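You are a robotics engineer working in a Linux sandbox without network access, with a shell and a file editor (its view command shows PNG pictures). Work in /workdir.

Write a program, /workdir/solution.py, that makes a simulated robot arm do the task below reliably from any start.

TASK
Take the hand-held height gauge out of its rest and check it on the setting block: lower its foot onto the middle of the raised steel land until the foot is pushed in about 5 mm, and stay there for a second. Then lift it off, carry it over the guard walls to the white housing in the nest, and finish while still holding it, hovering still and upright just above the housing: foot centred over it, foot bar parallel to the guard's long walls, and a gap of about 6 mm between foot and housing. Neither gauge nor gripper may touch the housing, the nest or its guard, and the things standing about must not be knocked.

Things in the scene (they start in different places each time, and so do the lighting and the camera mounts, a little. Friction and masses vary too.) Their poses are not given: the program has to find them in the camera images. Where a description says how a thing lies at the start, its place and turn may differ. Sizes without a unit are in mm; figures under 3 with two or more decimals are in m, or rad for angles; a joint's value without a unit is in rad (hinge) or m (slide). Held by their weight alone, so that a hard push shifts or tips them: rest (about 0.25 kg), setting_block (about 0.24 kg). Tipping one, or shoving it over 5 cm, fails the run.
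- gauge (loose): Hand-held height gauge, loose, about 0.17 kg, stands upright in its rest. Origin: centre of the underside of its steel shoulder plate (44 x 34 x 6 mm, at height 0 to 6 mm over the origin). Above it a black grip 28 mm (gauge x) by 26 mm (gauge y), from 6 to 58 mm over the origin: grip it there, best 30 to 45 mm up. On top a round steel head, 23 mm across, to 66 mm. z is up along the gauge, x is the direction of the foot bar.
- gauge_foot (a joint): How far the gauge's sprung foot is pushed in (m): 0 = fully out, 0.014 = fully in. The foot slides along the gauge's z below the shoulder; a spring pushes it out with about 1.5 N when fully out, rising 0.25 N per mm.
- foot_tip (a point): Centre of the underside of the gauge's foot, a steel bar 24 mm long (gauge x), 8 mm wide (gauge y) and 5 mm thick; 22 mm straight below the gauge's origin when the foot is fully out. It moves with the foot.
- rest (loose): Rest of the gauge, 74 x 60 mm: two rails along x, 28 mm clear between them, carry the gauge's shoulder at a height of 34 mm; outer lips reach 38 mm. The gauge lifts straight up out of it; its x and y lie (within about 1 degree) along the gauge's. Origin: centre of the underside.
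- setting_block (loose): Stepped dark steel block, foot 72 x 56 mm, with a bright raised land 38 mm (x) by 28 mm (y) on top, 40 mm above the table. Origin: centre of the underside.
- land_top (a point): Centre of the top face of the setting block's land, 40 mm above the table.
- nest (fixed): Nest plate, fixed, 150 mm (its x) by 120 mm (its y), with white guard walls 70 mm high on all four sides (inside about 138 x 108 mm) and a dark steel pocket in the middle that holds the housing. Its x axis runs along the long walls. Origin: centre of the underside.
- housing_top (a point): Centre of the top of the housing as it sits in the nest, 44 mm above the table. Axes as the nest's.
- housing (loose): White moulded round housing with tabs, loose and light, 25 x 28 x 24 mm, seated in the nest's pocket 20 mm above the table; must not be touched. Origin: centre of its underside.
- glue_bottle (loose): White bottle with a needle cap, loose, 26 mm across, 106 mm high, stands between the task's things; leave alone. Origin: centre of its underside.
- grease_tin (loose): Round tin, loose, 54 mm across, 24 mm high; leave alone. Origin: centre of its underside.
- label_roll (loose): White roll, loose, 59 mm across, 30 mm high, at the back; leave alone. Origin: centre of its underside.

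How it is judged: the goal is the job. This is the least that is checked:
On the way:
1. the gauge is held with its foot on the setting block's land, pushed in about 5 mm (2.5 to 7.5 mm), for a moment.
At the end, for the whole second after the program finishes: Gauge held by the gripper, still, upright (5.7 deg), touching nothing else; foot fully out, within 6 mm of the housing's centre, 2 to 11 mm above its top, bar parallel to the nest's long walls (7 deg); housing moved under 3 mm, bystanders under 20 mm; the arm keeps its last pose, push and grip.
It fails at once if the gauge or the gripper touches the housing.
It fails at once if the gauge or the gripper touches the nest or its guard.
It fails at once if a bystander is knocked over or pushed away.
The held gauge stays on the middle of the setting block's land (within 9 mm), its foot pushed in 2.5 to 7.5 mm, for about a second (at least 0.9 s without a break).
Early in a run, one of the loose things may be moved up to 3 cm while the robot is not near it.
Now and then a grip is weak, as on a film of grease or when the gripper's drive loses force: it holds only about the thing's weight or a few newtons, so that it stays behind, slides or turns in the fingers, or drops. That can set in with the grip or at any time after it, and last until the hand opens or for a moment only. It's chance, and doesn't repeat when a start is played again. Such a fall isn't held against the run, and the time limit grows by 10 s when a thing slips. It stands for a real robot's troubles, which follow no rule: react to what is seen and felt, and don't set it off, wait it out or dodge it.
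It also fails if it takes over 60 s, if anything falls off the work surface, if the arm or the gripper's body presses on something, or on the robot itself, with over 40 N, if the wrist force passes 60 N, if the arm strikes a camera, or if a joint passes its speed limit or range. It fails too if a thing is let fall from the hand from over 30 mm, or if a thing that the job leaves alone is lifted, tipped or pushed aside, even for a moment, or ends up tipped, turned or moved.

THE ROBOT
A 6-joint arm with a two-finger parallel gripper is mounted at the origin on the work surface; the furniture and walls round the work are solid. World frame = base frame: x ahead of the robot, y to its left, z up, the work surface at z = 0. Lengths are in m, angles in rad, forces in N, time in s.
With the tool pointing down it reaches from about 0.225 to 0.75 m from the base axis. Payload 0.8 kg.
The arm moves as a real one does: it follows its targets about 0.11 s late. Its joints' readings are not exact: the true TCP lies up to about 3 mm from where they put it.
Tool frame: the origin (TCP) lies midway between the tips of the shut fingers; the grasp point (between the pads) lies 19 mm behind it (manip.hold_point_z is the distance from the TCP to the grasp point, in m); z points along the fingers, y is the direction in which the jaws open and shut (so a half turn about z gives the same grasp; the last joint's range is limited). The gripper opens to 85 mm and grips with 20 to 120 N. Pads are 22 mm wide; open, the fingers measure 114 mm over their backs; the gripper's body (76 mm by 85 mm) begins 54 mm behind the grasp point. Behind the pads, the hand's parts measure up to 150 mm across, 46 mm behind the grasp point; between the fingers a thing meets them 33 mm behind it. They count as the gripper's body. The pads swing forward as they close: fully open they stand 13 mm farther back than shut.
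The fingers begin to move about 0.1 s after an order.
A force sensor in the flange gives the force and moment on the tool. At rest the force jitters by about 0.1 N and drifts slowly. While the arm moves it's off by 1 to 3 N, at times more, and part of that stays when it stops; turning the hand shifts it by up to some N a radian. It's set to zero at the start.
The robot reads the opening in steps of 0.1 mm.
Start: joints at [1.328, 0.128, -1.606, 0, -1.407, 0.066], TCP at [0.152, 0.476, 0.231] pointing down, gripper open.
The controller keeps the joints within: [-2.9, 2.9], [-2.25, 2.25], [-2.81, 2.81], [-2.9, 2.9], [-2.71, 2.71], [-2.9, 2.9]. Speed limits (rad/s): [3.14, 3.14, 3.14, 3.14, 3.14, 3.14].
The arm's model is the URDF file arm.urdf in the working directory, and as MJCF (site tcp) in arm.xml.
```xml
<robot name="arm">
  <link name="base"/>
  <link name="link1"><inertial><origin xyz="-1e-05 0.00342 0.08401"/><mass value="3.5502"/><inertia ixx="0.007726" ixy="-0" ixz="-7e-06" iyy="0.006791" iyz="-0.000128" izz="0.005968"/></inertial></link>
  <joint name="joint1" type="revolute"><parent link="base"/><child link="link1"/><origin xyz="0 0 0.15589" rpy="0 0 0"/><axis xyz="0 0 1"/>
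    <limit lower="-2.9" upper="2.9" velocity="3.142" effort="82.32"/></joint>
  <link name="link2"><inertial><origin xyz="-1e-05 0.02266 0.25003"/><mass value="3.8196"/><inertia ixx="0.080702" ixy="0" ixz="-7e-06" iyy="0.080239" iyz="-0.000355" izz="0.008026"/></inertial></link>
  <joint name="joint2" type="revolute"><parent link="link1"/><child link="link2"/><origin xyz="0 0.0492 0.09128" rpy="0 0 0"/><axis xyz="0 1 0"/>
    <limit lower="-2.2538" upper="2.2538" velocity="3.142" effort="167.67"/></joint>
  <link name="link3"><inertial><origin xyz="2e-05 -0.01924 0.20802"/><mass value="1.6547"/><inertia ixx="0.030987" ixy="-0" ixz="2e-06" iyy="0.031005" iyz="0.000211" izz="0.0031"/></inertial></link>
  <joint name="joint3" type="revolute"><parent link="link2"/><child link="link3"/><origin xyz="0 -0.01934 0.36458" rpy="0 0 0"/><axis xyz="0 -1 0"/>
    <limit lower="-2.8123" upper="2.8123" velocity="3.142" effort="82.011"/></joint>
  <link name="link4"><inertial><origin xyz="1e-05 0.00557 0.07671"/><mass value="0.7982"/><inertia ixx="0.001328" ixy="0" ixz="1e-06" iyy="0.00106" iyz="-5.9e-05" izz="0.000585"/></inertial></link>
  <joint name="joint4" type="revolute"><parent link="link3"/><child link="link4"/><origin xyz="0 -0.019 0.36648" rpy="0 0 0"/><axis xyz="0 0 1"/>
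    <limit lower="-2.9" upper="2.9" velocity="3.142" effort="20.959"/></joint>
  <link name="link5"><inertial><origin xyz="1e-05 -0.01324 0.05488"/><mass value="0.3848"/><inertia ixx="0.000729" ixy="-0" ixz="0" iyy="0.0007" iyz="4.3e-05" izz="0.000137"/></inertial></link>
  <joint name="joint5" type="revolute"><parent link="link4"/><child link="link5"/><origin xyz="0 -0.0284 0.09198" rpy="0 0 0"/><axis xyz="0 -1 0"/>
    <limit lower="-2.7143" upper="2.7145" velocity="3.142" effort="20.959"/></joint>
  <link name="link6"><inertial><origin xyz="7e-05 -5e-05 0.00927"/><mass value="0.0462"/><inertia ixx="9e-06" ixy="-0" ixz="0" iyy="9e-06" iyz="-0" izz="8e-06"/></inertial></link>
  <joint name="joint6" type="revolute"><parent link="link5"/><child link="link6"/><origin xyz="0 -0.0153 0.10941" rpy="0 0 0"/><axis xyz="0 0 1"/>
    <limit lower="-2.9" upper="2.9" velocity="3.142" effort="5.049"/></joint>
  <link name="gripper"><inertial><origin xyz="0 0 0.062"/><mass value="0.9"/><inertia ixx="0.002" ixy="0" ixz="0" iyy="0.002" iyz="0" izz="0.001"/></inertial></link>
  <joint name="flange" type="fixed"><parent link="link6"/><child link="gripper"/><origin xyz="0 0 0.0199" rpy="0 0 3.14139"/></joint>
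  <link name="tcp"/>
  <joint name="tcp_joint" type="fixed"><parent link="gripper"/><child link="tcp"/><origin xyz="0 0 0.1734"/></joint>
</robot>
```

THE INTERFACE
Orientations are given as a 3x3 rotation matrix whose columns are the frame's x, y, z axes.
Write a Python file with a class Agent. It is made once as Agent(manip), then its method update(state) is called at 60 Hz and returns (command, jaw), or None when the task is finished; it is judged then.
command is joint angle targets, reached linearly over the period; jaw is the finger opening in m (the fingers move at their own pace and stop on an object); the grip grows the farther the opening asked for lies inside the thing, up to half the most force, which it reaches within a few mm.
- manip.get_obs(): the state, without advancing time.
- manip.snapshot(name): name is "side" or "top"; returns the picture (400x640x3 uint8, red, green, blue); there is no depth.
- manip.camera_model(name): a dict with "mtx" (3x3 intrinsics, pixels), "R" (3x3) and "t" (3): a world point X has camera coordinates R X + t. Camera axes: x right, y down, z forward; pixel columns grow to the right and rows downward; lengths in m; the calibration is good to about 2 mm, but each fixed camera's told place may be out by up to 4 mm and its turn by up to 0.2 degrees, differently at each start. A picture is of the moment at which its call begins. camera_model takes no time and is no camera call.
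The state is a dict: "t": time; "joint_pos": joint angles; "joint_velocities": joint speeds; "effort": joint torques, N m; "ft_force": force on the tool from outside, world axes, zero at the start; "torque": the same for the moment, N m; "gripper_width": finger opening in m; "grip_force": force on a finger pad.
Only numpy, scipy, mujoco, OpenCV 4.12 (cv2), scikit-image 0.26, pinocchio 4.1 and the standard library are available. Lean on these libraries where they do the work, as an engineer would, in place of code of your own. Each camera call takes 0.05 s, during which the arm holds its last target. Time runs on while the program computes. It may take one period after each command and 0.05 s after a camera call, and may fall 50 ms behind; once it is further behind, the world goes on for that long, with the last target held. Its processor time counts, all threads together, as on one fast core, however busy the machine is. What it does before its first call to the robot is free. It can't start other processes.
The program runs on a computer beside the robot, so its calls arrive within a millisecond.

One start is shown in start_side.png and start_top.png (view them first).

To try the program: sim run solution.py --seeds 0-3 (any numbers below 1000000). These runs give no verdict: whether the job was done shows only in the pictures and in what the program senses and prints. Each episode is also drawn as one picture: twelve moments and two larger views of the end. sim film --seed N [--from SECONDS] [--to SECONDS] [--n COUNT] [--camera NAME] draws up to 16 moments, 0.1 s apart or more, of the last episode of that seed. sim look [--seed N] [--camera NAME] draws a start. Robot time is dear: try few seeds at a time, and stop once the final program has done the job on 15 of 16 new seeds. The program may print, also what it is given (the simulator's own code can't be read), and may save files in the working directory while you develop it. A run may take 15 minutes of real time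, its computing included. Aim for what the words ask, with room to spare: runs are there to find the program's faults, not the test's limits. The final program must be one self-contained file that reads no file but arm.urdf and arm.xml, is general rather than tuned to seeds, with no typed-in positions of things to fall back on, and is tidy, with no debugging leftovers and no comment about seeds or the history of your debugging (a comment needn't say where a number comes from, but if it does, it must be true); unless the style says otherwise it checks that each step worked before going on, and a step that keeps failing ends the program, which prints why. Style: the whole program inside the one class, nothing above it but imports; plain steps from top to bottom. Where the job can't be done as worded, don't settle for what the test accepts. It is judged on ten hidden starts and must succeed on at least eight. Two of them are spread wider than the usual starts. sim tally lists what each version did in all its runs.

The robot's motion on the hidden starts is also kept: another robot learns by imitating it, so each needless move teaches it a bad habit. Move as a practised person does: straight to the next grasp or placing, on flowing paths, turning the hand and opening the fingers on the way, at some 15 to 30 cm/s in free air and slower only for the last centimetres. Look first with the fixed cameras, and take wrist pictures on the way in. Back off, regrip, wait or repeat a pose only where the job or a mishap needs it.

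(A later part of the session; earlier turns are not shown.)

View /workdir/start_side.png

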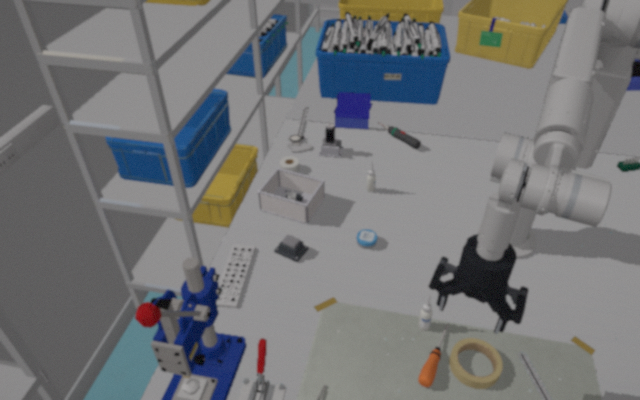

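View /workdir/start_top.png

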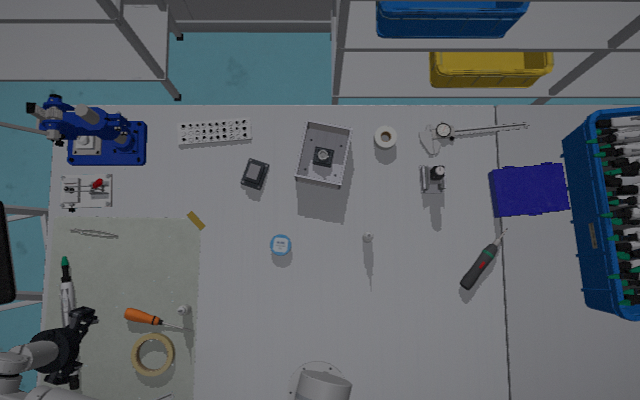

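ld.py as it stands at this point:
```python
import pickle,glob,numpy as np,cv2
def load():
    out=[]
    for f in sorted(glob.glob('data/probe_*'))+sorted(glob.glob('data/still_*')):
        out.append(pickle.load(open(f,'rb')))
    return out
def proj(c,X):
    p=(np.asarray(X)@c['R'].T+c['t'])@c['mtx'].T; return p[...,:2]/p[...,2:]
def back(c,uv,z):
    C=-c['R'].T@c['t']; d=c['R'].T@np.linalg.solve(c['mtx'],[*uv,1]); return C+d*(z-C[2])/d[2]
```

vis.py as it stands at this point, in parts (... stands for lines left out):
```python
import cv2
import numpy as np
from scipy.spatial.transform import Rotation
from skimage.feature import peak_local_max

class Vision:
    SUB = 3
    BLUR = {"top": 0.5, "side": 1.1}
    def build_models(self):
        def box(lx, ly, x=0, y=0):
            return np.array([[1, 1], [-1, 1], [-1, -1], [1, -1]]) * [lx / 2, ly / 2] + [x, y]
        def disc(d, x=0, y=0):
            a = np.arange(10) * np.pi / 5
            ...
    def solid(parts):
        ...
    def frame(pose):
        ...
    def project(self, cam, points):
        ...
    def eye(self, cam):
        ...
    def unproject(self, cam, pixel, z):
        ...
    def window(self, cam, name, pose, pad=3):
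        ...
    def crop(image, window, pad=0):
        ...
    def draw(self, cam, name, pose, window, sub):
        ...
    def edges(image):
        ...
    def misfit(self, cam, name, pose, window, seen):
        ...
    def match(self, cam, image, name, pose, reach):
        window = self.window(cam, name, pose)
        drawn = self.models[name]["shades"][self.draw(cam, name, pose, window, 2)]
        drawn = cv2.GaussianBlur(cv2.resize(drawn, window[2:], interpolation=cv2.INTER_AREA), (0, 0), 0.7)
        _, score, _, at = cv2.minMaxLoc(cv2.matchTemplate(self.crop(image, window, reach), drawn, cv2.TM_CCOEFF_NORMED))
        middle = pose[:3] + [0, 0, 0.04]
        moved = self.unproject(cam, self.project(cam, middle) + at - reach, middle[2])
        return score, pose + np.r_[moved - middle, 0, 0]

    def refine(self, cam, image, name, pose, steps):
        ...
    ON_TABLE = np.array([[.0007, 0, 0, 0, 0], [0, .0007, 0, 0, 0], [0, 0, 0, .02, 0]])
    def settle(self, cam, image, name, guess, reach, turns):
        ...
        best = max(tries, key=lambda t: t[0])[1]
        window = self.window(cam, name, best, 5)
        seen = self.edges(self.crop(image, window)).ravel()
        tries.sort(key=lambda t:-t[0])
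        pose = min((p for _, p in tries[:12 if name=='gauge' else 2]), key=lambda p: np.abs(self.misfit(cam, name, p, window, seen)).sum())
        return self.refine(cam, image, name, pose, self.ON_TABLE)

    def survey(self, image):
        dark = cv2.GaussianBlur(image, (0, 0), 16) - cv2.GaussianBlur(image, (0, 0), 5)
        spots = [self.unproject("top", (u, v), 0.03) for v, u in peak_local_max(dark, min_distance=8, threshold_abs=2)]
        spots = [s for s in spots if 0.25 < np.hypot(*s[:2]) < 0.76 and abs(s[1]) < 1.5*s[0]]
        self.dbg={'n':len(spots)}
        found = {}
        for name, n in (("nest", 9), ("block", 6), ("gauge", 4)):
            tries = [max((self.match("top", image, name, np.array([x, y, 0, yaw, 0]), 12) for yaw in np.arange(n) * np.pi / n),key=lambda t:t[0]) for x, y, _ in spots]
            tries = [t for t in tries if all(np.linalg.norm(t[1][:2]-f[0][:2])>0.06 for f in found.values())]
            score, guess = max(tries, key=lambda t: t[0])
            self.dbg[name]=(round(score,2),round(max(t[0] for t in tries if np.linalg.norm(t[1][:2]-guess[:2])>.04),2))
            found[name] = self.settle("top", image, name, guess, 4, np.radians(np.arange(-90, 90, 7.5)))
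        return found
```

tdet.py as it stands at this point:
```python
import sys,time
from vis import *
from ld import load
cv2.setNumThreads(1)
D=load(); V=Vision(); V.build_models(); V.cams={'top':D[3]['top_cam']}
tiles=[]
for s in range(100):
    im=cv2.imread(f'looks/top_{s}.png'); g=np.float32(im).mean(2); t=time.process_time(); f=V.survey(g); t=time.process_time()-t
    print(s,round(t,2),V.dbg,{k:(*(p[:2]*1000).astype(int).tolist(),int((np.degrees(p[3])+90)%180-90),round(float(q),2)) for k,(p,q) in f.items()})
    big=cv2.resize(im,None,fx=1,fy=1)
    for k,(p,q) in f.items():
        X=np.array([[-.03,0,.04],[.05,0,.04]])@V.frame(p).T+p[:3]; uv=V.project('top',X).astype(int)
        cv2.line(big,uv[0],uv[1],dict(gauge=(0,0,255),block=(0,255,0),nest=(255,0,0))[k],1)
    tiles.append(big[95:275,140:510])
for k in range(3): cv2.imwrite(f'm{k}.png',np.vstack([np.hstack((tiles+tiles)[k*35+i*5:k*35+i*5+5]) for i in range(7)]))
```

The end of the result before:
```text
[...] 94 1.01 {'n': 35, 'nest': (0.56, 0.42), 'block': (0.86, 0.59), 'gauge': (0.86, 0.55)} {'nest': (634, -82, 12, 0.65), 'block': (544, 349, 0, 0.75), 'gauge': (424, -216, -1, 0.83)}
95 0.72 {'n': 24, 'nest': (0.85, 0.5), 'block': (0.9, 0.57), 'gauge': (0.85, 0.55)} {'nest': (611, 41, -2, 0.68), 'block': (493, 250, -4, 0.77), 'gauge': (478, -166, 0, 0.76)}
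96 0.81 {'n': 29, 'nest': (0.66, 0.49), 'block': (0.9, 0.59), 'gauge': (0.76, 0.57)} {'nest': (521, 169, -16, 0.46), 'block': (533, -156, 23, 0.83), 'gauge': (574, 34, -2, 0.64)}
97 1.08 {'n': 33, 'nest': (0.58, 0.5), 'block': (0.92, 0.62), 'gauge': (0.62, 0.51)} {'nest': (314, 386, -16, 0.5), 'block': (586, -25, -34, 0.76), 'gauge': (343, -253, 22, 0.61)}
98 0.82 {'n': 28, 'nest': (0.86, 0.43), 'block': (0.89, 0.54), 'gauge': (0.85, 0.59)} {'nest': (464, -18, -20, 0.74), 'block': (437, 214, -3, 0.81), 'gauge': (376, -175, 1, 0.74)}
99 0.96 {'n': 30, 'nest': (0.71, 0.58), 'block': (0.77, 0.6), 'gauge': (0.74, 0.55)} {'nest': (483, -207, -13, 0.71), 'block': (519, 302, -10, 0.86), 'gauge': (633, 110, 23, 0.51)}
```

```bash
cd /workdir; python3 - <<'E'
s=open('vis.py').read()
s=s.replace("cv2.matchTemplate(self.crop(image, window, reach), drawn,","cv2.matchTemplate(self.edges(self.crop(image, window, reach)), self.edges(drawn),")
s=s.replace("self.dbg={'n':len(spots)}","self.dbg={'n':len(spots)}; self.spots=spots; spots=spots[:NS]")
s=s.replace("class Vision:","NS=40\nclass Vision:")
s=s.replace('(("nest", 9), ("block", 6), ("gauge", 4))','(("block", 6), ("nest", 12), ("gauge", 6))')
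open('vis.py','w').write(s)
s=open('tdet.py').read()
s=s.replace("print(s,round(t,2),V.dbg,","print(s,round(t,2),V.dbg,[int(np.argmin([np.linalg.norm(x[:2]-p[:2]) for x in V.spots])) for p,q in f.values()],[int(1e3*np.min([np.linalg.norm(x[:2]-p[:2]) for x in V.spots])) for p,q in f.values()],")
open('tdet.py','w').write(s)
E
OMP_NUM_THREADS=1 OPENBLAS_NUM_THREADS=1 python3 tdet.py | sed "s/'//g" | cut -c1-200
```

```text
0 1.24 {n: 29, block: (0.71, 0.5), nest: (0.48, 0.22), gauge: (0.64, 0.35)} [1, 5, 0] [25, 15, 1] {block: (507, 22, -6, 0.84), nest: (405, -351, -23, 0.7), gauge: (546, 373, -26, 0.63)}
1 1.11 {n: 26, block: (0.5, 0.45), nest: (0.52, 0.21), gauge: (0.47, 0.42)} [3, 11, 0] [23, 19, 6] {block: (557, 262, -16, 0.81), nest: (464, -316, 1, 0.47), gauge: (561, -116, 16, 0.61)}
2 1.04 {n: 24, block: (0.74, 0.48), nest: (0.61, 0.35), gauge: (0.52, 0.35)} [0, 12, 3] [24, 17, 4] {block: (669, 25, -1, 0.75), nest: (442, 306, -15, 0.54), gauge: (473, -221, -11, 0.71)}
3 1.29 {n: 31, block: (0.85, 0.51), nest: (0.78, 0.25), gauge: (0.49, 0.35)} [2, 8, 3] [24, 15, 1] {block: (511, 267, 0, 0.84), nest: (418, -255, 0, 0.72), gauge: (599, -94, 13, 0.78)}
4 1.13 {n: 26, block: (0.59, 0.47), nest: (0.81, 0.34), gauge: (0.5, 0.4)} [1, 7, 0] [26, 13, 1] {block: (657, 80, -11, 0.78), nest: (417, 186, 0, 0.72), gauge: (458, -358, -14, 0.7)}
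5 1.25 {n: 30, block: (0.78, 0.47), nest: (0.6, 0.21), gauge: (0.67, 0.34)} [2, 8, 4] [25, 10, 5] {block: (455, -202, -26, 0.82), nest: (487, 48, -12, 0.68), gauge: (383, 197, -7, 0.65)}
6 1.13 {n: 26, block: (0.52, 0.49), nest: (0.74, 0.27), gauge: (0.7, 0.38)} [1, 4, 2] [26, 11, 5] {block: (475, -368, -16, 0.81), nest: (588, -25, 14, 0.73), gauge: (571, 127, -5, 0.68)}
7 1.06 {n: 25, block: (0.86, 0.41), nest: (0.54, 0.23), gauge: (0.67, 0.36)} [2, 6, 3] [26, 11, 5] {block: (567, 113, 29, 0.81), nest: (475, -161, -9, 0.64), gauge: (397, 220, 3, 0.77)}
8 1.12 {n: 26, block: (0.53, 0.47), nest: (0.56, 0.23), gauge: (0.71, 0.38)} [1, 7, 3] [27, 11, 2] {block: (528, 312, 16, 0.82), nest: (524, -28, -10, 0.74), gauge: (489, -171, 5, 0.72)}
9 1.22 {n: 27, block: (0.82, 0.5), nest: (0.44, 0.25), gauge: (0.52, 0.37)} [0, 8, 2] [27, 13, 10] {block: (640, -111, 28, 0.82), nest: (392, -257, -21, 0.68), gauge: (371, 207, 17, 0.57)}
10 1.1 {n: 27, block: (0.74, 0.49), nest: (0.43, 0.24), gauge: (0.73, 0.34)} [2, 8, 3] [23, 15, 3] {block: (598, -105, -4, 0.83), nest: (472, -270, -6, 0.57), gauge: (485, 381, 1, 0.74)}
11 1.21 {n: 32, block: (0.51, 0.49), nest: (0.63, 0.25), gauge: (0.66, 0.34)} [0, 8, 2] [24, 22, 19] {block: (362, 182, -43, 0.72), nest: (541, -44, 0, 0.57), gauge: (397, -205, -4, 0.71)}
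12 1.15 {n: 29, block: (0.59, 0.49), nest: (0.73, 0.28), gauge: (0.59, 0.37)} [1, 7, 3] [27, 13, 3] {block: (650, 21, -10, 0.82), nest: (476, -250, 0, 0.69), gauge: (440, 202, -10, 0.77)}
13 1.15 {n: 28, block: (0.62, 0.53), nest: (0.71, 0.21), gauge: (0.43, 0.37)} [3, 7, 2] [27, 12, 0] {block: (553, 19, -19, 0.84), nest: (420, -280, 14, 0.66), gauge: (491, 287, -15, 0.68)}
14 1.37 {n: 33, block: (0.54, 0.5), nest: (0.53, 0.26), gauge: (0.61, 0.38)} [2, 9, 1] [26, 15, 3] {block: (527, 188, 13, 0.86), nest: (418, -317, -19, 0.55), gauge: (633, 43, 7, 0.64)}
15 1.01 {n: 27, block: (0.6, 0.52), nest: (0.77, 0.34), gauge: (0.5, 0.39)} [2, 7, 1] [27, 14, 2] {block: (443, 259, 9, 0.79), nest: (469, -15, 15, 0.67), gauge: (393, -403, -42, 0.57)}
16 0.97 {n: 27, block: (0.68, 0.49), nest: (0.47, 0.25), gauge: (0.78, 0.36)} [2, 9, 0] [27, 14, 3] {block: (639, 54, 7, 0.81), nest: (450, -277, 8, 0.64), gauge: (533, 371, 1, 0.72)}
17 0.94 {n: 27, block: (0.52, 0.5), nest: (0.45, 0.21), gauge: (0.57, 0.37)} [4, 6, 0] [27, 11, 7] {block: (606, 496, 89, 0.52), nest: (479, -66, 5, 0.51), gauge: (437, -294, -6, 0.57)}
18 1.22 {n: 31, block: (0.65, 0.49), nest: (0.51, 0.24), gauge: (0.64, 0.36)} [1, 8, 3] [22, 11, 3] {block: (499, 264, -7, 0.84), nest: (473, -96, 10, 0.63), gauge: (372, -237, -33, 0.61)}
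19 1.31 {n: 32, block: (0.51, 0.48), nest: (0.51, 0.26), gauge: (0.57, 0.39)} [7, 6, 4] [27, 11, 0] {block: (585, 490, 89, 0.53), nest: (581, -32, 4, 0.6), gauge: (543, 251, -40, 0.76)}
20 1.19 {n: 28, block: (0.71, 0.49), nest: (0.43, 0.24), gauge: (0.46, 0.33)} [4, 5, 6] [26, 24, 16] {block: (369, 248, 32, 0.62), nest: (567, -93, -10, 0.53), gauge: (361, -227, -8, 0.56)}
21 1.16 {n: 32, block: (0.78, 0.49), nest: (0.46, 0.29), gauge: (0.54, 0.35)} [2, 11, 3] [22, 12, 8] {block: (371, -171, -4, 0.82), nest: (569, -1, 5, 0.57), gauge: (503, 221, -50, 0.73)}
22 1.11 {n: 28, block: (0.68, 0.48), nest: (0.43, 0.25), gauge: (0.52, 0.4)} [2, 7, 0] [25, 11, 2] {block: (354, -268, 22, 0.79), nest: (565, 26, -22, 0.69), gauge: (521, 299, 14, 0.72)}
23 1.2 {n: 35, block: (0.73, 0.46), nest: (0.42, 0.21), gauge: (0.5, 0.36)} [1, 6, 3] [25, 13, 3] {block: (644, -11, -35, 0.81), nest: (523, 176, -9, 0.69), gauge: (462, -208, -16, 0.71)}
24 1.07 {n: 25, block: (0.51, 0.49), nest: (0.48, 0.29), gauge: (0.56, 0.38)} [1, 7, 3] [27, 13, 8] {block: (520, -97, -13, 0.81), nest: (481, 192, -5, 0.68), gauge: (360, -236, -12, 0.7)}
25 1.36 {n: 33, block: (0.8, 0.45), nest: (0.46, 0.26), gauge: (0.69, 0.39)} [1, 8, 2] [28, 24, 8] {block: (426, 10, 27, 0.74), nest: (447, -337, 17, 0.49), gauge: (454, 146, 1, 0.64)}
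26 1.29 {n: 33, block: (0.52, 0.48), nest: (0.36, 0.27), gauge: (0.53, 0.33)} [3, 8, 4] [21, 12, 5] {block: (400, 145, -43, 0.83), nest: (459, -202, -7, 0.74), gauge: (501, 19, 12, 0.62)}
27 0.97 {n: 23, block: (0.72, 0.44), nest: (0.67, 0.23), gauge: (0.53, 0.33)} [2, 7, 0] [24, 15, 3] {block: (632, -33, -6, 0.81), nest: (348, 415, -16, 0.61), gauge: (459, -336, -14, 0.6)}
28 1.08 {n: 30, block: (0.57, 0.52), nest: (0.72, 0.3), gauge: (0.75, 0.34)} [2, 7, 1] [27, 14, 6] {block: (525, 319, 17, 0.83), nest: (409, -142, 15, 0.61), gauge: (584, -64, -28, 0.69)}
29 1.2 {n: 32, block: (0.78, 0.48), nest: (0.52, 0.27), gauge: (0.73, 0.37)} [2, 6, 1] [26, 15, 6] {block: (628, 38, 5, 0.81), nest: (398, 163, 5, 0.67), gauge: (326, -260, -25, 0.7)}
30 1.01 {n: 26, block: (0.75, 0.48), nest: (0.49, 0.28), gauge: (0.48, 0.33)} [0, 9, 3] [27, 26, 4] {block: (479, -352, -36, 0.79), nest: (568, -16, 5, 0.56), gauge: (546, 344, 12, 0.67)}
31 1.12 {n: 31, block: (0.68, 0.5), nest: (0.33, 0.27), gauge: (0.68, 0.41)} [2, 11, 0] [27, 16, 11] {block: (510, -61, -23, 0.8), nest: (367, -202, 21, 0.49), gauge: (530, 271, 4, 0.69)}
32 1.03 {n: 28, block: (0.51, 0.49), nest: (0.72, 0.28), gauge: (0.8, 0.35)} [2, 6, 0] [30, 11, 2] {block: (595, 501, 89, 0.55), nest: (478, 125, 1, 0.75), gauge: (407, -328, -2, 0.79)}
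33 1.16 {n: 29, block: (0.73, 0.49), nest: (0.42, 0.23), gauge: (0.59, 0.36)} [1, 8, 0] [26, 17, 1] {block: (588, 23, -6, 0.81), nest: (465, -255, -20, 0.6), gauge: (493, 302, -9, 0.76)}
34 1.1 {n: 29, block: (0.58, 0.52), nest: (0.49, 0.26), gauge: (0.66, 0.4)} [1, 7, 3] [27, 9, 8] {block: (565, 248, 17, 0.85), nest: (533, 17, 9, 0.62), gauge: (433, -166, -4, 0.63)}
35 1.04 {n: 28, block: (0.5, 0.49), nest: (0.64, 0.26), gauge: (0.68, 0.39)} [4, 5, 1] [28, 12, 13] {block: (600, 494, 89, 0.53), nest: (614, -117, -16, 0.59), gauge: (377, 179, 1, 0.58)}
36 1.21 {n: 33, block: (0.51, 0.5), nest: (0.48, 0.28), gauge: (0.5, 0.39)} [3, 7, 0] [25, 13, 3] {block: (590, 463, 0, 0.52), nest: (378, 154, -5, 0.68), gauge: (521, -54, -21, 0.44)}
37 0.79 {n: 27, block: (0.56, 0.47), nest: (0.38, 0.23), gauge: (0.58, 0.38)} [1, 7, 0] [25, 12, 2] {block: (621, -51, -11, 0.84), nest: (368, 212, 7, 0.65), gauge: (506, -280, -10, 0.74)}
38 1.12 {n: 28, block: (0.49, 0.47), nest: (0.5, 0.26), gauge: (0.47, 0.4)} [3, 6, 2] [27, 13, 5] {block: (585, 480, 89, 0.5), nest: (539, -52, -20, 0.66), gauge: (428, -208, 17, 0.58)}
39 1.3 {n: 32, block: (0.7, 0.51), nest: (0.34, 0.23), gauge: (0.54, 0.41)} [5, 9, 2] [24, 13, 2] {block: (365, -250, 6, 0.81), nest: (394, 162, 7, 0.69), gauge: (570, 52, -14, 0.74)}
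40 0.95 {n: 29, block: (0.68, 0.49), nest: (0.46, 0.24), gauge: (0.63, 0.36)} [0, 7, 1] [25, 14, 9] {block: (476, -308, -21, 0.88), nest: (417, 212, -20, 0.56), gauge: (516, 40, -33, 0.59)}
41 1.07 {n: 28, block: (0.5, 0.47), nest: (0.74, 0.29), gauge: (0.51, 0.36)} [2, 5, 0] [26, 9, 1] {block: (587, 480, 0, 0.52), nest: (526, -47, 15, 0.69), gauge: (477, 353, 10, 0.65)}
42 1.24 {n: 32, block: (0.81, 0.48), nest: (0.7, 0.29), gauge: (0.56, 0.37)} [1, 6, 0] [26, 14, 5] {block: (508, 96, 29, 0.81), nest: (394, 209, 16, 0.61), gauge: (434, -358, 8, 0.53)}
43 1.27 {n: 32, block: (0.78, 0.51), nest: (0.6, 0.24), gauge: (0.6, 0.34)} [3, 7, 1] [25, 11, 3] {block: (369, -306, -34, 0.85), nest: (479, 165, 18, 0.69), gauge: (574, -81, 8, 0.69)}
44 1.12 {n: 32, block: (0.51, 0.5), nest: (0.52, 0.23), gauge: (0.67, 0.35)} [0, 9, 2] [26, 17, 10] {block: (388, -252, 15, 0.79), nest: (391, 364, -4, 0.61), gauge: (549, -96, 31, 0.6)}
45 1.05 {n: 28, block: (0.64, 0.49), nest: (0.56, 0.22), gauge: (0.62, 0.34)} [0, 7, 1] [27, 16, 8] {block: (636, -38, -6, 0.77), nest: (398, -304, 15, 0.61), gauge: (436, 196, -10, 0.66)}
46 1.17 {n: 28, block: (0.57, 0.51), nest: (0.69, 0.25), gauge: (0.54, 0.36)} [1, 6, 4] [26, 13, 5] {block: (605, -66, 10, 0.82), nest: (405, 275, 0, 0.64), gauge: (399, -351, 20, 0.65)}
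47 1.2 {n: 29, block: (0.52, 0.51), nest: (0.8, 0.29), gauge: (0.65, 0.37)} [3, 6, 1] [24, 14, 2] {block: (488, 161, -12, 0.82), nest: (585, -181, 14, 0.69), gauge: (590, 0, 5, 0.56)}
48 1.26 {n: 36, block: (0.65, 0.49), nest: (0.56, 0.26), gauge: (0.71, 0.34)} [2, 5, 1] [24, 12, 3] {block: (475, 178, -21, 0.82), nest: (517, -101, -17, 0.51), gauge: (414, -389, 5, 0.74)}
49 0.92 {n: 30, block: (0.53, 0.49), nest: (0.58, 0.26), gauge: (0.55, 0.38)} [2, 6, 1] [24, 11, 2] {block: (356, -287, 18, 0.81), nest: (405, 190, 3, 0.68), gauge: (593, -80, 9, 0.7)}
50 1.15 {n: 29, block: (0.56, 0.5), nest: (0.34, 0.3), gauge: (0.53, 0.35)} [2, 6, 0] [24, 25, 14] {block: (532, -46, 11, 0.8), nest: (461, -177, -6, 0.64), gauge: (469, 176, 10, 0.56)}
51 1.04 {n: 26, block: (0.52, 0.47), nest: (0.6, 0.26), gauge: (0.56, 0.39)} [3, 6, 1] [25, 10, 1] {block: (561, 174, -16, 0.82), nest: (573, 10, 11, 0.67), gauge: (535, -172, -10, 0.72)}
52 1.37 {n: 38, block: (0.67, 0.49), nest: (0.54, 0.25), gauge: (0.64, 0.37)} [9, 5, 3] [23, 18, 10] {block: (469, -34, -8, 0.82), nest: (403, -193, 2, 0.66), gauge: (397, 172, 35, 0.75)}
53 0.94 {n: 31, block: (0.77, 0.5), nest: (0.5, 0.22), gauge: (0.76, 0.4)} [2, 3, 0] [23, 13, 7] {block: (519, 296, 4, 0.84), nest: (544, -34, -10, 0.55), gauge: (413, -261, 27, 0.65)}
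54 1.09 {n: 30, block: (0.76, 0.49), nest: (0.48, 0.25), gauge: (0.43, 0.34)} [2, 6, 4] [25, 11, 7] {block: (514, -176, -25, 0.82), nest: (453, 276, 8, 0.67), gauge: (466, -55, 12, 0.65)}
55 1.09 {n: 30, block: (0.5, 0.5), nest: (0.41, 0.24), gauge: (0.71, 0.37)} [3, 9, 0] [23, 12, 7] {block: (530, -172, 41, 0.81), nest: (484, 14, 5, 0.49), gauge: (493, 294, -33, 0.65)}
56 1.19 {n: 34, block: (0.82, 0.46), nest: (0.45, 0.24), gauge: (0.65, 0.32)} [0, 9, 2] [25, 17, 9] {block: (547, 20, 2, 0.82), nest: (390, -240, 5, 0.54), gauge: (477, 263, 5, 0.72)}
57 1.17 {n: 35, block: (0.53, 0.49), nest: (0.64, 0.29), gauge: (0.73, 0.38)} [1, 6, 2] [23, 11, 4] {block: (384, 143, 11, 0.84), nest: (422, -12, -1, 0.66), gauge: (378, -209, 1, 0.63)}
58 1.03 {n: 24, block: (0.62, 0.44), nest: (0.52, 0.26), gauge: (0.43, 0.33)} [3, 6, 1] [24, 16, 14] {block: (520, -9, -18, 0.82), nest: (400, 414, -11, 0.51), gauge: (334, -249, -15, 0.59)}
59 1.16 {n: 31, block: (0.78, 0.51), nest: (0.52, 0.23), gauge: (0.61, 0.39)} [3, 7, 1] [22, 13, 2] {block: (368, -305, 1, 0.82), nest: (464, 357, 9, 0.66), gauge: (627, 9, -6, 0.63)}
60 1.16 {n: 27, block: (0.57, 0.52), nest: (0.36, 0.26), gauge: (0.57, 0.36)} [1, 8, 2] [25, 16, 8] {block: (403, -309, 18, 0.75), nest: (416, 306, -23, 0.58), gauge: (592, 90, 27, 0.55)}
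61 1.23 {n: 32, block: (0.83, 0.51), nest: (0.48, 0.26), gauge: (0.52, 0.37)} [3, 8, 0] [23, 12, 0] {block: (491, -392, 29, 0.79), nest: (478, 24, 5, 0.71), gauge: (557, 278, 18, 0.73)}
62 1.08 {n: 29, block: (0.7, 0.49), nest: (0.43, 0.28), gauge: (0.68, 0.37)} [3, 4, 1] [25, 13, 5] {block: (449, -181, 7, 0.83), nest: (543, -34, -22, 0.81), gauge: (485, 139, -36, 0.79)}
63 1.14 {n: 28, block: (0.56, 0.49), nest: (0.58, 0.29), gauge: (0.48, 0.37)} [1, 8, 0] [25, 16, 9] {block: (435, -299, -18, 0.84), nest: (342, 250, -1, 0.6), gauge: (634, -46, 10, 0.56)}
64 1.07 {n: 30, block: (0.71, 0.5), nest: (0.73, 0.34), gauge: (0.64, 0.39)} [3, 7, 0] [25, 12, 0] {block: (459, 13, -4, 0.8), nest: (462, -221, 1, 0.74), gauge: (498, 182, 6, 0.62)}
65 1.12 {n: 29, block: (0.79, 0.49), nest: (0.32, 0.25), gauge: (0.51, 0.35)} [1, 7, 3] [26, 23, 9] {block: (436, -238, -31, 0.76), nest: (480, -55, -22, 0.48), gauge: (512, 238, -18, 0.65)}
66 1.31 {n: 33, block: (0.51, 0.49), nest: (0.7, 0.25), gauge: (0.5, 0.36)} [7, 6, 0] [23, 13, 2] {block: (458, -313, 11, 0.84), nest: (487, 179, 1, 0.68), gauge: (645, 84, 9, 0.56)}
67 1.3 {n: 33, block: (0.75, 0.46), nest: (0.36, 0.26), gauge: (0.59, 0.37)} [1, 5, 0] [23, 22, 6] {block: (385, 213, -4, 0.77), nest: (352, -264, -23, 0.63), gauge: (604, 12, -25, 0.63)}
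68 1.29 {n: 33, block: (0.75, 0.49), nest: (0.37, 0.26), gauge: (0.59, 0.33)} [3, 6, 2] [23, 16, 11] {block: (360, -268, 0, 0.78), nest: (454, 222, 9, 0.63), gauge: (571, -6, 24, 0.68)}
69 1.18 {n: 32, block: (0.77, 0.5), nest: (0.47, 0.26), gauge: (0.74, 0.34)} [3, 8, 1] [23, 15, 4] {block: (555, 95, -4, 0.86), nest: (493, 234, 9, 0.72), gauge: (443, -372, 4, 0.76)}
70 1.22 {n: 37, block: (0.77, 0.48), nest: (0.42, 0.24), gauge: (0.67, 0.44)} [6, 7, 2] [24, 13, 2] {block: (389, -209, -26, 0.78), nest: (525, 165, -9, 0.66), gauge: (672, -23, 0, 0.62)}
71 1.02 {n: 30, block: (0.8, 0.5), nest: (0.42, 0.24), gauge: (0.65, 0.35)} [1, 8, 0] [23, 12, 0] {block: (526, 266, -33, 0.83), nest: (479, -16, -7, 0.51), gauge: (538, -367, 24, 0.6)}
72 1.01 {n: 29, block: (0.78, 0.44), nest: (0.37, 0.24), gauge: (0.68, 0.37)} [3, 6, 1] [24, 14, 12] {block: (586, -47, -35, 0.89), nest: (406, 304, -7, 0.52), gauge: (355, -308, -29, 0.61)}
73 1.12 {n: 31, block: (0.71, 0.47), nest: (0.46, 0.27), gauge: (0.67, 0.39)} [2, 12, 0] [25, 14, 11] {block: (358, -323, -35, 0.83), nest: (570, -45, -19, 0.44), gauge: (438, 207, 0, 0.56)}
74 1.2 {n: 33, block: (0.58, 0.51), nest: (0.43, 0.28), gauge: (0.59, 0.33)} [3, 11, 2] [27, 14, 9] {block: (560, 202, -18, 0.78), nest: (482, 2, 20, 0.45), gauge: (513, -213, 22, 0.59)}
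75 1.19 {n: 32, block: (0.74, 0.48), nest: (0.62, 0.24), gauge: (0.44, 0.39)} [2, 6, 0] [26, 13, 6] {block: (561, -48, -1, 0.78), nest: (420, -316, 14, 0.57), gauge: (538, 254, -16, 0.7)}
76 1.06 {n: 28, block: (0.79, 0.42), nest: (0.44, 0.23), gauge: (0.79, 0.3)} [0, 6, 3] [27, 15, 7] {block: (597, -207, 32, 0.78), nest: (574, 19, -21, 0.66), gauge: (360, 247, 0, 0.82)}
77 0.86 {n: 26, block: (0.53, 0.46), nest: (0.5, 0.25), gauge: (0.51, 0.37)} [3, 4, 1] [24, 21, 12] {block: (554, -98, -15, 0.75), nest: (392, 304, 4, 0.61), gauge: (465, -245, 16, 0.71)}
78 0.92 {n: 30, block: (0.48, 0.47), nest: (0.69, 0.29), gauge: (0.56, 0.35)} [1, 9, 3] [29, 12, 5] {block: (592, 493, 89, 0.51), nest: (344, -221, -12, 0.73), gauge: (456, 15, 18, 0.69)}
79 0.9 {n: 29, block: (0.71, 0.5), nest: (0.6, 0.24), gauge: (0.65, 0.33)} [2, 6, 1] [23, 14, 4] {block: (364, -226, -6, 0.87), nest: (324, 311, 3, 0.62), gauge: (549, -145, -29, 0.59)}
80 0.93 {n: 30, block: (0.51, 0.51), nest: (0.47, 0.27), gauge: (0.45, 0.36)} [3, 6, 2] [29, 14, 7] {block: (575, 512, 89, 0.47), nest: (364, -261, -9, 0.72), gauge: (462, 47, 16, 0.48)}
81 0.88 {n: 29, block: (0.52, 0.51), nest: (0.51, 0.32), gauge: (0.61, 0.37)} [4, 8, 0] [25, 12, 3] {block: (614, 471, 0, 0.53), nest: (362, -254, 9, 0.67), gauge: (518, 323, -6, 0.57)}
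82 0.91 {n: 29, block: (0.59, 0.49), nest: (0.38, 0.23), gauge: (0.8, 0.39)} [3, 7, 1] [24, 12, 5] {block: (464, -79, -18, 0.81), nest: (395, 229, -7, 0.62), gauge: (382, -255, 26, 0.76)}
83 0.84 {n: 24, block: (0.79, 0.52), nest: (0.66, 0.29), gauge: (0.72, 0.4)} [2, 7, 4] [25, 14, 10] {block: (428, 253, 0, 0.81), nest: (384, -250, 2, 0.65), gauge: (450, -122, -4, 0.72)}
84 1.03 {n: 27, block: (0.69, 0.49), nest: (0.43, 0.28), gauge: (0.43, 0.34)} [1, 6, 2] [22, 11, 10] {block: (446, -247, 7, 0.83), nest: (602, 67, -7, 0.62), gauge: (533, 227, 13, 0.62)}
85 1.11 {n: 27, block: (0.76, 0.5), nest: (0.71, 0.25), gauge: (0.52, 0.35)} [3, 7, 1] [25, 13, 4] {block: (577, 27, -3, 0.88), nest: (370, 325, 0, 0.62), gauge: (424, -268, -19, 0.48)}
86 1.05 {n: 24, block: (0.77, 0.45), nest: (0.55, 0.21), gauge: (0.53, 0.3)} [1, 4, 3] [24, 21, 15] {block: (395, -332, -2, 0.81), nest: (476, 276, -12, 0.54), gauge: (461, 108, -16, 0.72)}
87 1.18 {n: 30, block: (0.74, 0.43), nest: (0.41, 0.22), gauge: (0.69, 0.35)} [1, 6, 2] [28, 17, 3] {block: (473, 97, 24, 0.74), nest: (377, 304, -23, 0.6), gauge: (410, -278, -6, 0.71)}
88 1.25 {n: 32, block: (0.52, 0.49), nest: (0.39, 0.25), gauge: (0.5, 0.42)} [2, 8, 0] [23, 13, 9] {block: (451, 130, -17, 0.85), nest: (329, -240, 6, 0.55), gauge: (546, 19, 21, 0.61)}
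89 1.17 {n: 30, block: (0.78, 0.5), nest: (0.49, 0.24), gauge: (0.71, 0.37)} [1, 8, 3] [25, 12, 6] {block: (649, -63, -1, 0.83), nest: (346, -209, 20, 0.58), gauge: (354, 221, -29, 0.73)}
90 1.26 {n: 33, block: (0.75, 0.48), nest: (0.57, 0.19), gauge: (0.52, 0.33)} [2, 9, 4] [24, 16, 1] {block: (436, -263, 35, 0.8), nest: (483, -92, 13, 0.56), gauge: (567, 168, -16, 0.76)}
91 1.26 {n: 29, block: (0.53, 0.47), nest: (0.74, 0.25), gauge: (0.74, 0.38)} [3, 4, 0] [25, 13, 2] {block: (393, -147, 45, 0.84), nest: (578, 17, 13, 0.63), gauge: (545, 317, -25, 0.77)}
92 1.17 {n: 31, block: (0.6, 0.47), nest: (0.65, 0.28), gauge: (0.65, 0.37)} [2, 6, 1] [23, 12, 6] {block: (593, -90, -49, 0.87), nest: (484, 113, -12, 0.7), gauge: (589, -203, -2, 0.67)}
93 1.24 {n: 31, block: (0.58, 0.5), nest: (0.39, 0.23), gauge: (0.49, 0.35)} [2, 7, 1] [24, 10, 3] {block: (496, 292, -9, 0.81), nest: (458, 15, 22, 0.64), gauge: (528, -251, 16, 0.71)}
94 1.16 {n: 35, block: (0.73, 0.46), nest: (0.6, 0.23), gauge: (0.82, 0.34)} [3, 6, 1] [24, 18, 5] {block: (544, 349, 0, 0.75), nest: (634, -82, 12, 0.64), gauge: (424, -216, -1, 0.83)}
95 1.04 {n: 24, block: (0.74, 0.44), nest: (0.71, 0.24), gauge: (0.75, 0.43)} [2, 4, 3] [27, 11, 1] {block: (493, 250, -4, 0.77), nest: (611, 41, -1, 0.68), gauge: (477, -166, 0, 0.74)}
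96 1.18 {n: 29, block: (0.72, 0.46), nest: (0.58, 0.24), gauge: (0.58, 0.36)} [1, 9, 0] [22, 13, 10] {block: (533, -156, 23, 0.83), nest: (522, 169, -16, 0.49), gauge: (574, 34, -2, 0.64)}
97 1.28 {n: 33, block: (0.77, 0.52), nest: (0.46, 0.21), gauge: (0.55, 0.33)} [0, 10, 2] [27, 19, 8] {block: (586, -25, -34, 0.77), nest: (314, 386, -16, 0.52), gauge: (343, -253, 22, 0.61)}
98 1.04 {n: 28, block: (0.73, 0.52), nest: (0.47, 0.22), gauge: (0.76, 0.36)} [3, 8, 5] [25, 10, 6] {block: (437, 214, -3, 0.81), nest: (464, -18, -20, 0.74), gauge: (376, -175, 1, 0.74)}
99 1.15 {n: 30, block: (0.55, 0.48), nest: (0.73, 0.28), gauge: (0.54, 0.4)} [4, 7, 0] [23, 10, 3] {block: (519, 302, -10, 0.86), nest: (482, -207, -13, 0.71), gauge: (632, 109, 23, 0.51)}
```

```bash
cd /workdir; python3 - <<'E'
s=open('vis.py').read()
a=s.index("        _, score, _, at ="); b=s.index("        middle = ")
s=s[:a]+"""        seen = self.crop(image, window, reach)
        scores = (cv2.matchTemplate(seen, drawn, cv2.TM_CCOEFF_NORMED)
                  + cv2.matchTemplate(self.edges(seen), self.edges(drawn), cv2.TM_CCOEFF_NORMED))
        _, score, _, at = cv2.minMaxLoc(scores / 2)
"""+s[b:]
a=s.index("    def survey")
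s=s[:a]+'''    def survey(self, image):
        dark = cv2.GaussianBlur(image, (0, 0), 16) - cv2.GaussianBlur(image, (0, 0), 8)
        spots = [self.unproject("top", (u, v), 0.03) for v, u in peak_local_max(dark, min_distance=8, threshold_abs=1)]
        spots = [s for s in spots if 0.25 < np.hypot(*s[:2]) < 0.76 and abs(s[1]) < 1.6*s[0]]
        self.spots=spots; spots=spots[:16]
        self.dbg={}
        found = {}
        for name in ("block", "gauge", "nest"):
            tries = [max((self.match("top", image, name, np.array([x, y, 0, yaw, 0]), 12) for yaw in np.arange(9) * np.pi / 9),key=lambda t:t[0]) for x, y, _ in spots]
            tries.sort(key=lambda t:-t[0])
            score, guess = tries[0]
            self.dbg[name]=(round(score,2),round(max(t[0] for t in tries if np.linalg.norm(t[1][:2]-guess[:2])>.04),2))
            found[name] = self.settle("top", image, name, guess, 4, np.radians(np.arange(-90, 90, 7.5)))
            spots=[s for s in spots if np.linalg.norm(s[:2]-guess[:2])>.05]
        return found
'''
open('vis.py','w').write(s)
E
cat > tdet.py <<'E'
import sys,time
from vis import *
from ld import load
cv2.setNumThreads(1)
D=load(); V=Vision(); V.build_models(); V.cams={'top':D[3]['top_cam']}
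tiles=[];R=[]
for s in range(100):
    im=cv2.imread(f'looks/top_{s}.png'); g=np.float32(im).mean(2); t=time.process_time(); f=V.survey(g); t=time.process_time()-t
    row=[t]
    for k,(p,q) in f.items():
        d=[np.linalg.norm(x[:2]-p[:2]) for x in V.spots]
        row+=[V.dbg[k][0]-V.dbg[k][1],q,np.argmin(d),min(d)*1e3]
        X=np.array([[-.03,0,.04],[.05,0,.04]])@V.frame(p).T+p[:3]; uv=V.project('top',X).astype(int)
        cv2.line(im,uv[0],uv[1],dict(gauge=(0,0,255),block=(0,255,0),nest=(255,0,0))[k],1)
    tiles.append(im[95:275,140:510]); R.append(row)
np.set_printoptions(suppress=True,linewidth=200,precision=2); R=np.array(R)
print(np.percentile(R,[0,2,10,50,90,98,100],axis=0)); print(R.argmin(0),R.argmax(0))
for k in range(3): cv2.imwrite(f'm{k}.png',np.vstack([np.hstack((tiles+tiles)[k*35+i*5:k*35+i*5+5]) for i in range(7)]))
E
OMP_NUM_THREADS=1 OPENBLAS_NUM_THREADS=1 python3 tdet.py
```

```text
[[ 0.73  0.17  0.6   0.   10.3   0.12  0.48  0.    0.48  0.02  0.16  3.    3.07]
 [ 0.82  0.23  0.74  0.   11.45  0.2   0.5   0.    1.79  0.06  0.18  4.    3.63]
 [ 0.9   0.26  0.76  0.   13.23  0.22  0.56  0.    3.15  0.12  0.49  5.    4.58]
 [ 1.01  0.33  0.81  1.   17.26  0.29  0.66  1.    6.85  0.25  0.63  6.    6.77]
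 [ 1.09  0.4   0.85  3.   21.88  0.37  0.76  3.   13.34  0.48  0.72  8.   18.34]
 [ 1.12  0.42  0.88  4.   23.56  0.42  0.8   5.   16.81  0.54  0.74 12.02 28.31]
 [ 1.14  0.47  0.89  4.   26.87  0.44  0.83  5.   24.07  0.55  0.81 14.   32.11]]
[94 20 20  2 81 63 36  0 10 50 50 20 92] [20 13 72 29 94 10 94  5 20 98 62 97 25]
```

```bash
cd /workdir; cat > tc.py <<'E'
from vis import *
from ld import load
import pickle,os
D=load(); V=Vision(); V.build_models(); V.cams={'top':D[3]['top_cam']}
G=[np.float32(cv2.imread(f'looks/top_{s}.png')).mean(2) for s in range(100)]
if not os.path.exists('ref.pkl'):
    ref=[{k:v[0] for k,v in V.survey(g).items()} for g in G]
    ref[20]['nest']=np.array([.567,-.093,0,-.17,0]); ref[50]['nest']=np.array([.461,-.177,0,-.1,0]); pickle.dump(ref,open('ref.pkl','wb'))
ref=pickle.load(open('ref.pkl','rb'))
B=lambda a,s:cv2.GaussianBlur(a,(0,0),s)
maps=dict(tex=lambda g:B(abs(B(g,1.5)-B(g,5)),6),texlog=lambda g:B(abs(B(np.log(g+20),1.5)-B(np.log(g+20),5)),6),cs=lambda g:B(g,3)-B(g,7),cslog=lambda g:B(np.log(g+20),3)-B(np.log(g+20),7),tex2=lambda g:B((B(g,2)-B(g,6))**2,7))
np.set_printoptions(suppress=True,linewidth=200,precision=0)
for n,f in maps.items():
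    R=[]
    for g,r in zip(G,ref):
        spots=[V.unproject("top", (u, v), 0.03) for v, u in peak_local_max(f(g), min_distance=8, threshold_abs=0)]
        spots = [s for s in spots if 0.25 < np.hypot(*s[:2]) < 0.76 and abs(s[1]) < 1.6*s[0]]
        row=[]
        for k,p in r.items():
            d=[np.linalg.norm(x[:2]-p[:2]) for x in spots]; row+=[np.argmin(d),min(d)*1e3]
        R.append(row)
    print(n);print(np.percentile(R,[50,95,100],axis=0))
E
OMP_NUM_THREADS=1 OPENBLAS_NUM_THREADS=1 python3 tc.py
```

```text
tex
[[ 0. 17.  2.  6.  1. 11.]
 [ 4. 24.  7.  9.  4. 23.]
 [ 9. 26.  9. 13. 14. 40.]]
texlog
[[ 1. 16.  1.  4.  2. 11.]
 [ 4. 21.  8.  8.  6. 21.]
 [12. 23. 10. 10. 16. 33.]]
cs
[[ 1.  1. 20. 21. 23.  2.]
 [17.  3. 35. 39. 46. 36.]
 [27.  4. 46. 41. 55. 41.]]
cslog
[[ 1.  1. 17. 21. 18.  2.]
 [13.  3. 32. 36. 36.  5.]
 [19.  4. 44. 39. 56. 41.]]
tex2
[[ 0. 18.  4.  4.  2. 12.]
 [ 3. 23.  9.  9.  7. 24.]
 [ 9. 25.  9. 13. 13. 40.]]
```

```bash
cd /workdir; python3 - <<'E'
s=open('vis.py').read()
s=s.replace("dark = cv2.GaussianBlur(image, (0, 0), 16) - cv2.GaussianBlur(image, (0, 0), 8)","dark = cv2.GaussianBlur((cv2.GaussianBlur(image, (0, 0), 2) - cv2.GaussianBlur(image, (0, 0), 6))**2, (0, 0), 7)")
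s=s.replace("0, yaw, 0]), 12)","0, yaw, 0]), 20 if name=='nest' else 13)")
open('vis.py','w').write(s)
E
OMP_NUM_THREADS=1 OPENBLAS_NUM_THREADS=1 python3 tdet.py
cat > mot.txt <<'E'

import mujoco, pickle, time
class Agent(Vision):
    def __init__(self, manip):
        cv2.setNumThreads(1)
        self.build_models()
        self.arm = mujoco.MjModel.from_xml_path("arm.xml"); self.kin = mujoco.MjData(self.arm)
        self.manip = manip
        self.cams = {n: manip.camera_model(n) for n in ("top", "side")}
        self.q = manip.get_obs()["joint_pos"].copy()
        p, R = self.fk(self.q)
        self.aim = np.r_[p, np.arctan2(R[1, 0], R[0, 0]), 0]
        self.strokes, self.clock, self.jaw = [], 0, 0.085
        self.steps = self.job(); self.log=[]; self.pics=[]; self.ev={}
    def fk(self, q):
        self.kin.qpos[:] = q; mujoco.mj_kinematics(self.arm, self.kin); mujoco.mj_comPos(self.arm, self.kin)
        R = self.kin.site_xmat[0].reshape(3, 3).copy()
        return self.kin.site_xpos[0] - self.manip.hold_point_z * R[:, 2], R
    def target(self):
        def ramp(t, r):
            return 0 if t < 0 else t / 2 - r / (2 * np.pi) * np.sin(np.pi * t / r) if t < r else t - r / 2
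        pose = self.aim.copy()
        for d, t0, T in self.strokes:
            r = min(0.4, T / 2); t = self.clock - t0
            pose -= d * (1 - (ramp(t, r) - ramp(t - T + r, r)) / (T - r))
        return pose
    def stroke(self, d, T, delay=0):
        d=np.array(d,float); self.strokes.append((d, self.clock + delay, T)); self.aim = self.aim + d
    def wait(self, T):
        for _ in range(round(T * 60)): yield
    def finish(self):
        while self.strokes: yield
    def update(self, state):
        self.state = state
        try: next(self.steps)
        except StopIteration:
            pickle.dump(dict(log=self.log,pics=self.pics,cams=self.cams,ev=self.ev),open(f"data/run_{self.cams['top']['t'][0]*1e6:.0f}.pkl",'wb'))
            print(f"run_{self.cams['top']['t'][0]*1e6:.0f}")
            return None
        self.clock += 1 / 60
        self.strokes = [s for s in self.strokes if self.clock < s[1] + s[2]]
        pose = self.target(); want = self.frame(pose) * [1, -1, -1]
        for _ in range(2):
            p, R = self.fk(self.q); J = np.zeros((6, 6))
            mujoco.mj_jac(self.arm, self.kin, J[:3], J[3:], p, self.arm.site_bodyid[0])
            self.q = self.q + np.linalg.solve(J, np.r_[pose[:3] - p, Rotation.from_matrix(want @ R.T).as_rotvec()])
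        self.log.append(dict(state, pose=pose, jaw=self.jaw, p=self.fk(state['joint_pos'])[0]))
        return self.q, self.jaw
    def snap(self, tag):
        for n in ('side','top'):
            o=self.manip.get_obs(); self.pics.append((tag, n, self.manip.snapshot(n), o, self.fk(o['joint_pos'])))
    def carry(self, to, lift):
        here = self.aim; turn = (to[3] - here[3] + np.pi / 2) % np.pi - np.pi / 2
        q6 = self.q[5] - turn + np.arctan2(to[1], to[0]) - np.arctan2(here[1], here[0])
        if abs(q6) > 2.6: turn += np.pi * np.sign(q6)
        up = lift - here[2]; Tu = abs(up) / .25 + .4
        d = to[:2] - here[:2]; T = max(np.linalg.norm(d) / .28, abs(turn) / 1.2) + .4
        delay = max(0, Tu - .4) if up > 0 else 0
        self.stroke([0, 0, up, 0, 0], Tu); self.stroke([*d, 0, turn, 0], T, delay)
        self.stroke([0, 0, to[2] - lift, 0, 0], (lift - to[2]) / .2 + .4, delay + T - .35)
        yield from self.finish()
    def job(self):
        self.snap('start')
        f = {k: v[0] for k, v in self.survey(np.float32(self.pics[1][2]).mean(2)).items()}; self.ev['f']=f; print(f, self.aim)
        self.jaw = .056
        yield from self.carry(f['gauge'] + [0, 0, .15, 0, 0], .2)
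        yield from self.wait(.2); self.snap('above')
        self.stroke([0,0,-.076,0,0],.8); yield from self.finish(); yield from self.wait(.3); self.snap('around')
        self.ev['close']=len(self.log)
        while self.jaw > .018:
            self.jaw -= .03/60; yield
        yield from self.wait(.4); self.snap('gripped'); self.ev['lift']=len(self.log)
        yield from self.carry(f['block'] + [0, 0, .040+.062+.01, 0, 0], .2)
        yield from self.wait(.3); self.snap('overblock'); self.ev['touch']=len(self.log)
        self.stroke([0,0,-.015,0,0],1.2); yield from self.finish(); yield from self.wait(1); self.snap('onblock'); self.ev['leave']=len(self.log)
        yield from self.carry(f['nest'] + [0, 0, .044+.062+.04, 0, 0], .2)
        yield from self.wait(.3); self.snap('overnest')
        self.stroke([0,0,-.032,0,0],.8); yield from self.finish(); yield from self.wait(.3); self.snap('end')
E
cat vis.py mot.txt > proto.py; sim run proto.py --seeds 0-3
```

```text
[[ 0.78  0.17  0.6   0.    9.42  0.11  0.48  0.    0.05  0.03  0.16  0.    0.55]
 [ 0.79  0.23  0.73  0.   10.39  0.2   0.49  0.    0.76  0.05  0.45  0.    4.37]
 [ 0.92  0.26  0.76  0.   12.37  0.23  0.56  0.9   1.65  0.12  0.51  0.    6.66]
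 [ 1.1   0.33  0.82  0.   18.05  0.29  0.66  3.5   3.7   0.26  0.63  2.   12.13]
 [ 1.17  0.4   0.85  3.   21.91  0.37  0.76  7.    7.21  0.48  0.72  4.1  22.29]
 [ 1.21  0.41  0.88  8.   23.06  0.42  0.8   9.   10.16  0.55  0.74  7.02 30.5 ]
 [ 1.22  0.47  0.89  9.   24.84  0.44  0.83  9.   12.63  0.55  0.81 11.   39.91]]
[14 20 20  2 20 20 36  0 82 20 50  7 90] [65 13 72 66 45 69 94 20 21 95 62 50 25]
seed 0: ran (17.85 s, 0.42 s of it while the program computed)
  peaks (forces smoothed over 0.04 s; joint_speed as a share of its limit): {'wrist_N': 2.75, 'joint_speed': 0.46}
  printed:
    {'block': array([ 5.25876128e-01,  3.35815535e-02,  3.46944695e-17, -9.69326531e-02,
            0.00000000e+00]), 'gauge': array([5.56596992e-01, 3.81642027e-01, 3.46944695e-17, 2.69055170e+00,
           0.00000000e+00]), 'nest': array([ 4.30946443e-01, -3.38102553e-01,  3.46944695e-17,  2.74150242e+00,
            0.00000000e+00])} [0.15193414 0.47636115 0.24995716 1.26198513 0.        ]
    run_11459
seed 1: ran (18.72 s, 0.52 s of it while the program computed)
  peaks (forces smoothed over 0.04 s; joint_speed as a share of its limit): {'wrist_N': 4.42, 'joint_speed': 0.29}
  printed:
    {'block': array([5.44227967e-01, 2.48038295e-01, 3.46944695e-17, 2.85134094e+00,
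           0.00000000e+00]), 'gauge': array([ 5.47041056e-01, -1.24044228e-01,  2.56739074e-16,  2.73058746e-01,
            0.00000000e+00]), 'nest': array([ 4.50207968e-01, -3.20597202e-01,  3.46944695e-17,  2.92271936e-02,
            0.00000000e+00])} [0.15193296 0.47635993 0.24995311 1.26197938 0.        ]
    run_2280
seed 2: ran (18.27 s, 0.86 s of it while the program computed)
  peaks (forces smoothed over 0.04 s; joint_speed as a share of its limit): {'wrist_N': 5.02, 'joint_speed': 0.27}
  printed:
    {'block': array([ 6.73691691e-01,  2.09819043e-02,  3.46944695e-17, -4.57408743e-02,
            0.00000000e+00]), 'gauge': array([ 4.72044472e-01, -2.24483487e-01,  3.46944695e-17,  2.93472554e+00,
            0.00000000e+00]), 'nest': array([4.49450160e-01, 3.06460902e-01, 3.46944695e-17, 2.86822800e+00,
           0.00000000e+00])} [0.15192945 0.47636064 0.24995402 1.26198092 0.        ]
    run_14623
seed 3: ran (18.89 s, 0.84 s of it while the program computed)
  peaks (forces smoothed over 0.04 s; joint_speed as a share of its limit): {'wrist_N': 4.0, 'joint_speed': 0.22}
  printed:
    {'block': array([5.11304110e-01, 2.67092762e-01, 3.46944695e-17, 1.42267597e-02,
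           0.00000000e+00]), 'gauge': array([ 5.99213245e-01, -9.39659495e-02,  3.46944695e-17,  2.24226854e-01,
            0.00000000e+00]), 'nest': array([ 4.18229109e-01, -2.55895737e-01,  3.46944695e-17,  1.48989178e-02,
            0.00000000e+00])} [0.15193167 0.4763613  0.24995264 1.26198238 0.        ]
    run_8240
seed 0 drawn, picture: /workdir/pics/film_14_0.png
seed 1 drawn, picture: /workdir/pics/film_14_1.png
seed 2 drawn, picture: /workdir/pics/film_14_2.png
seed 3 drawn, picture: /workdir/pics/film_14_3.png
4 run
```

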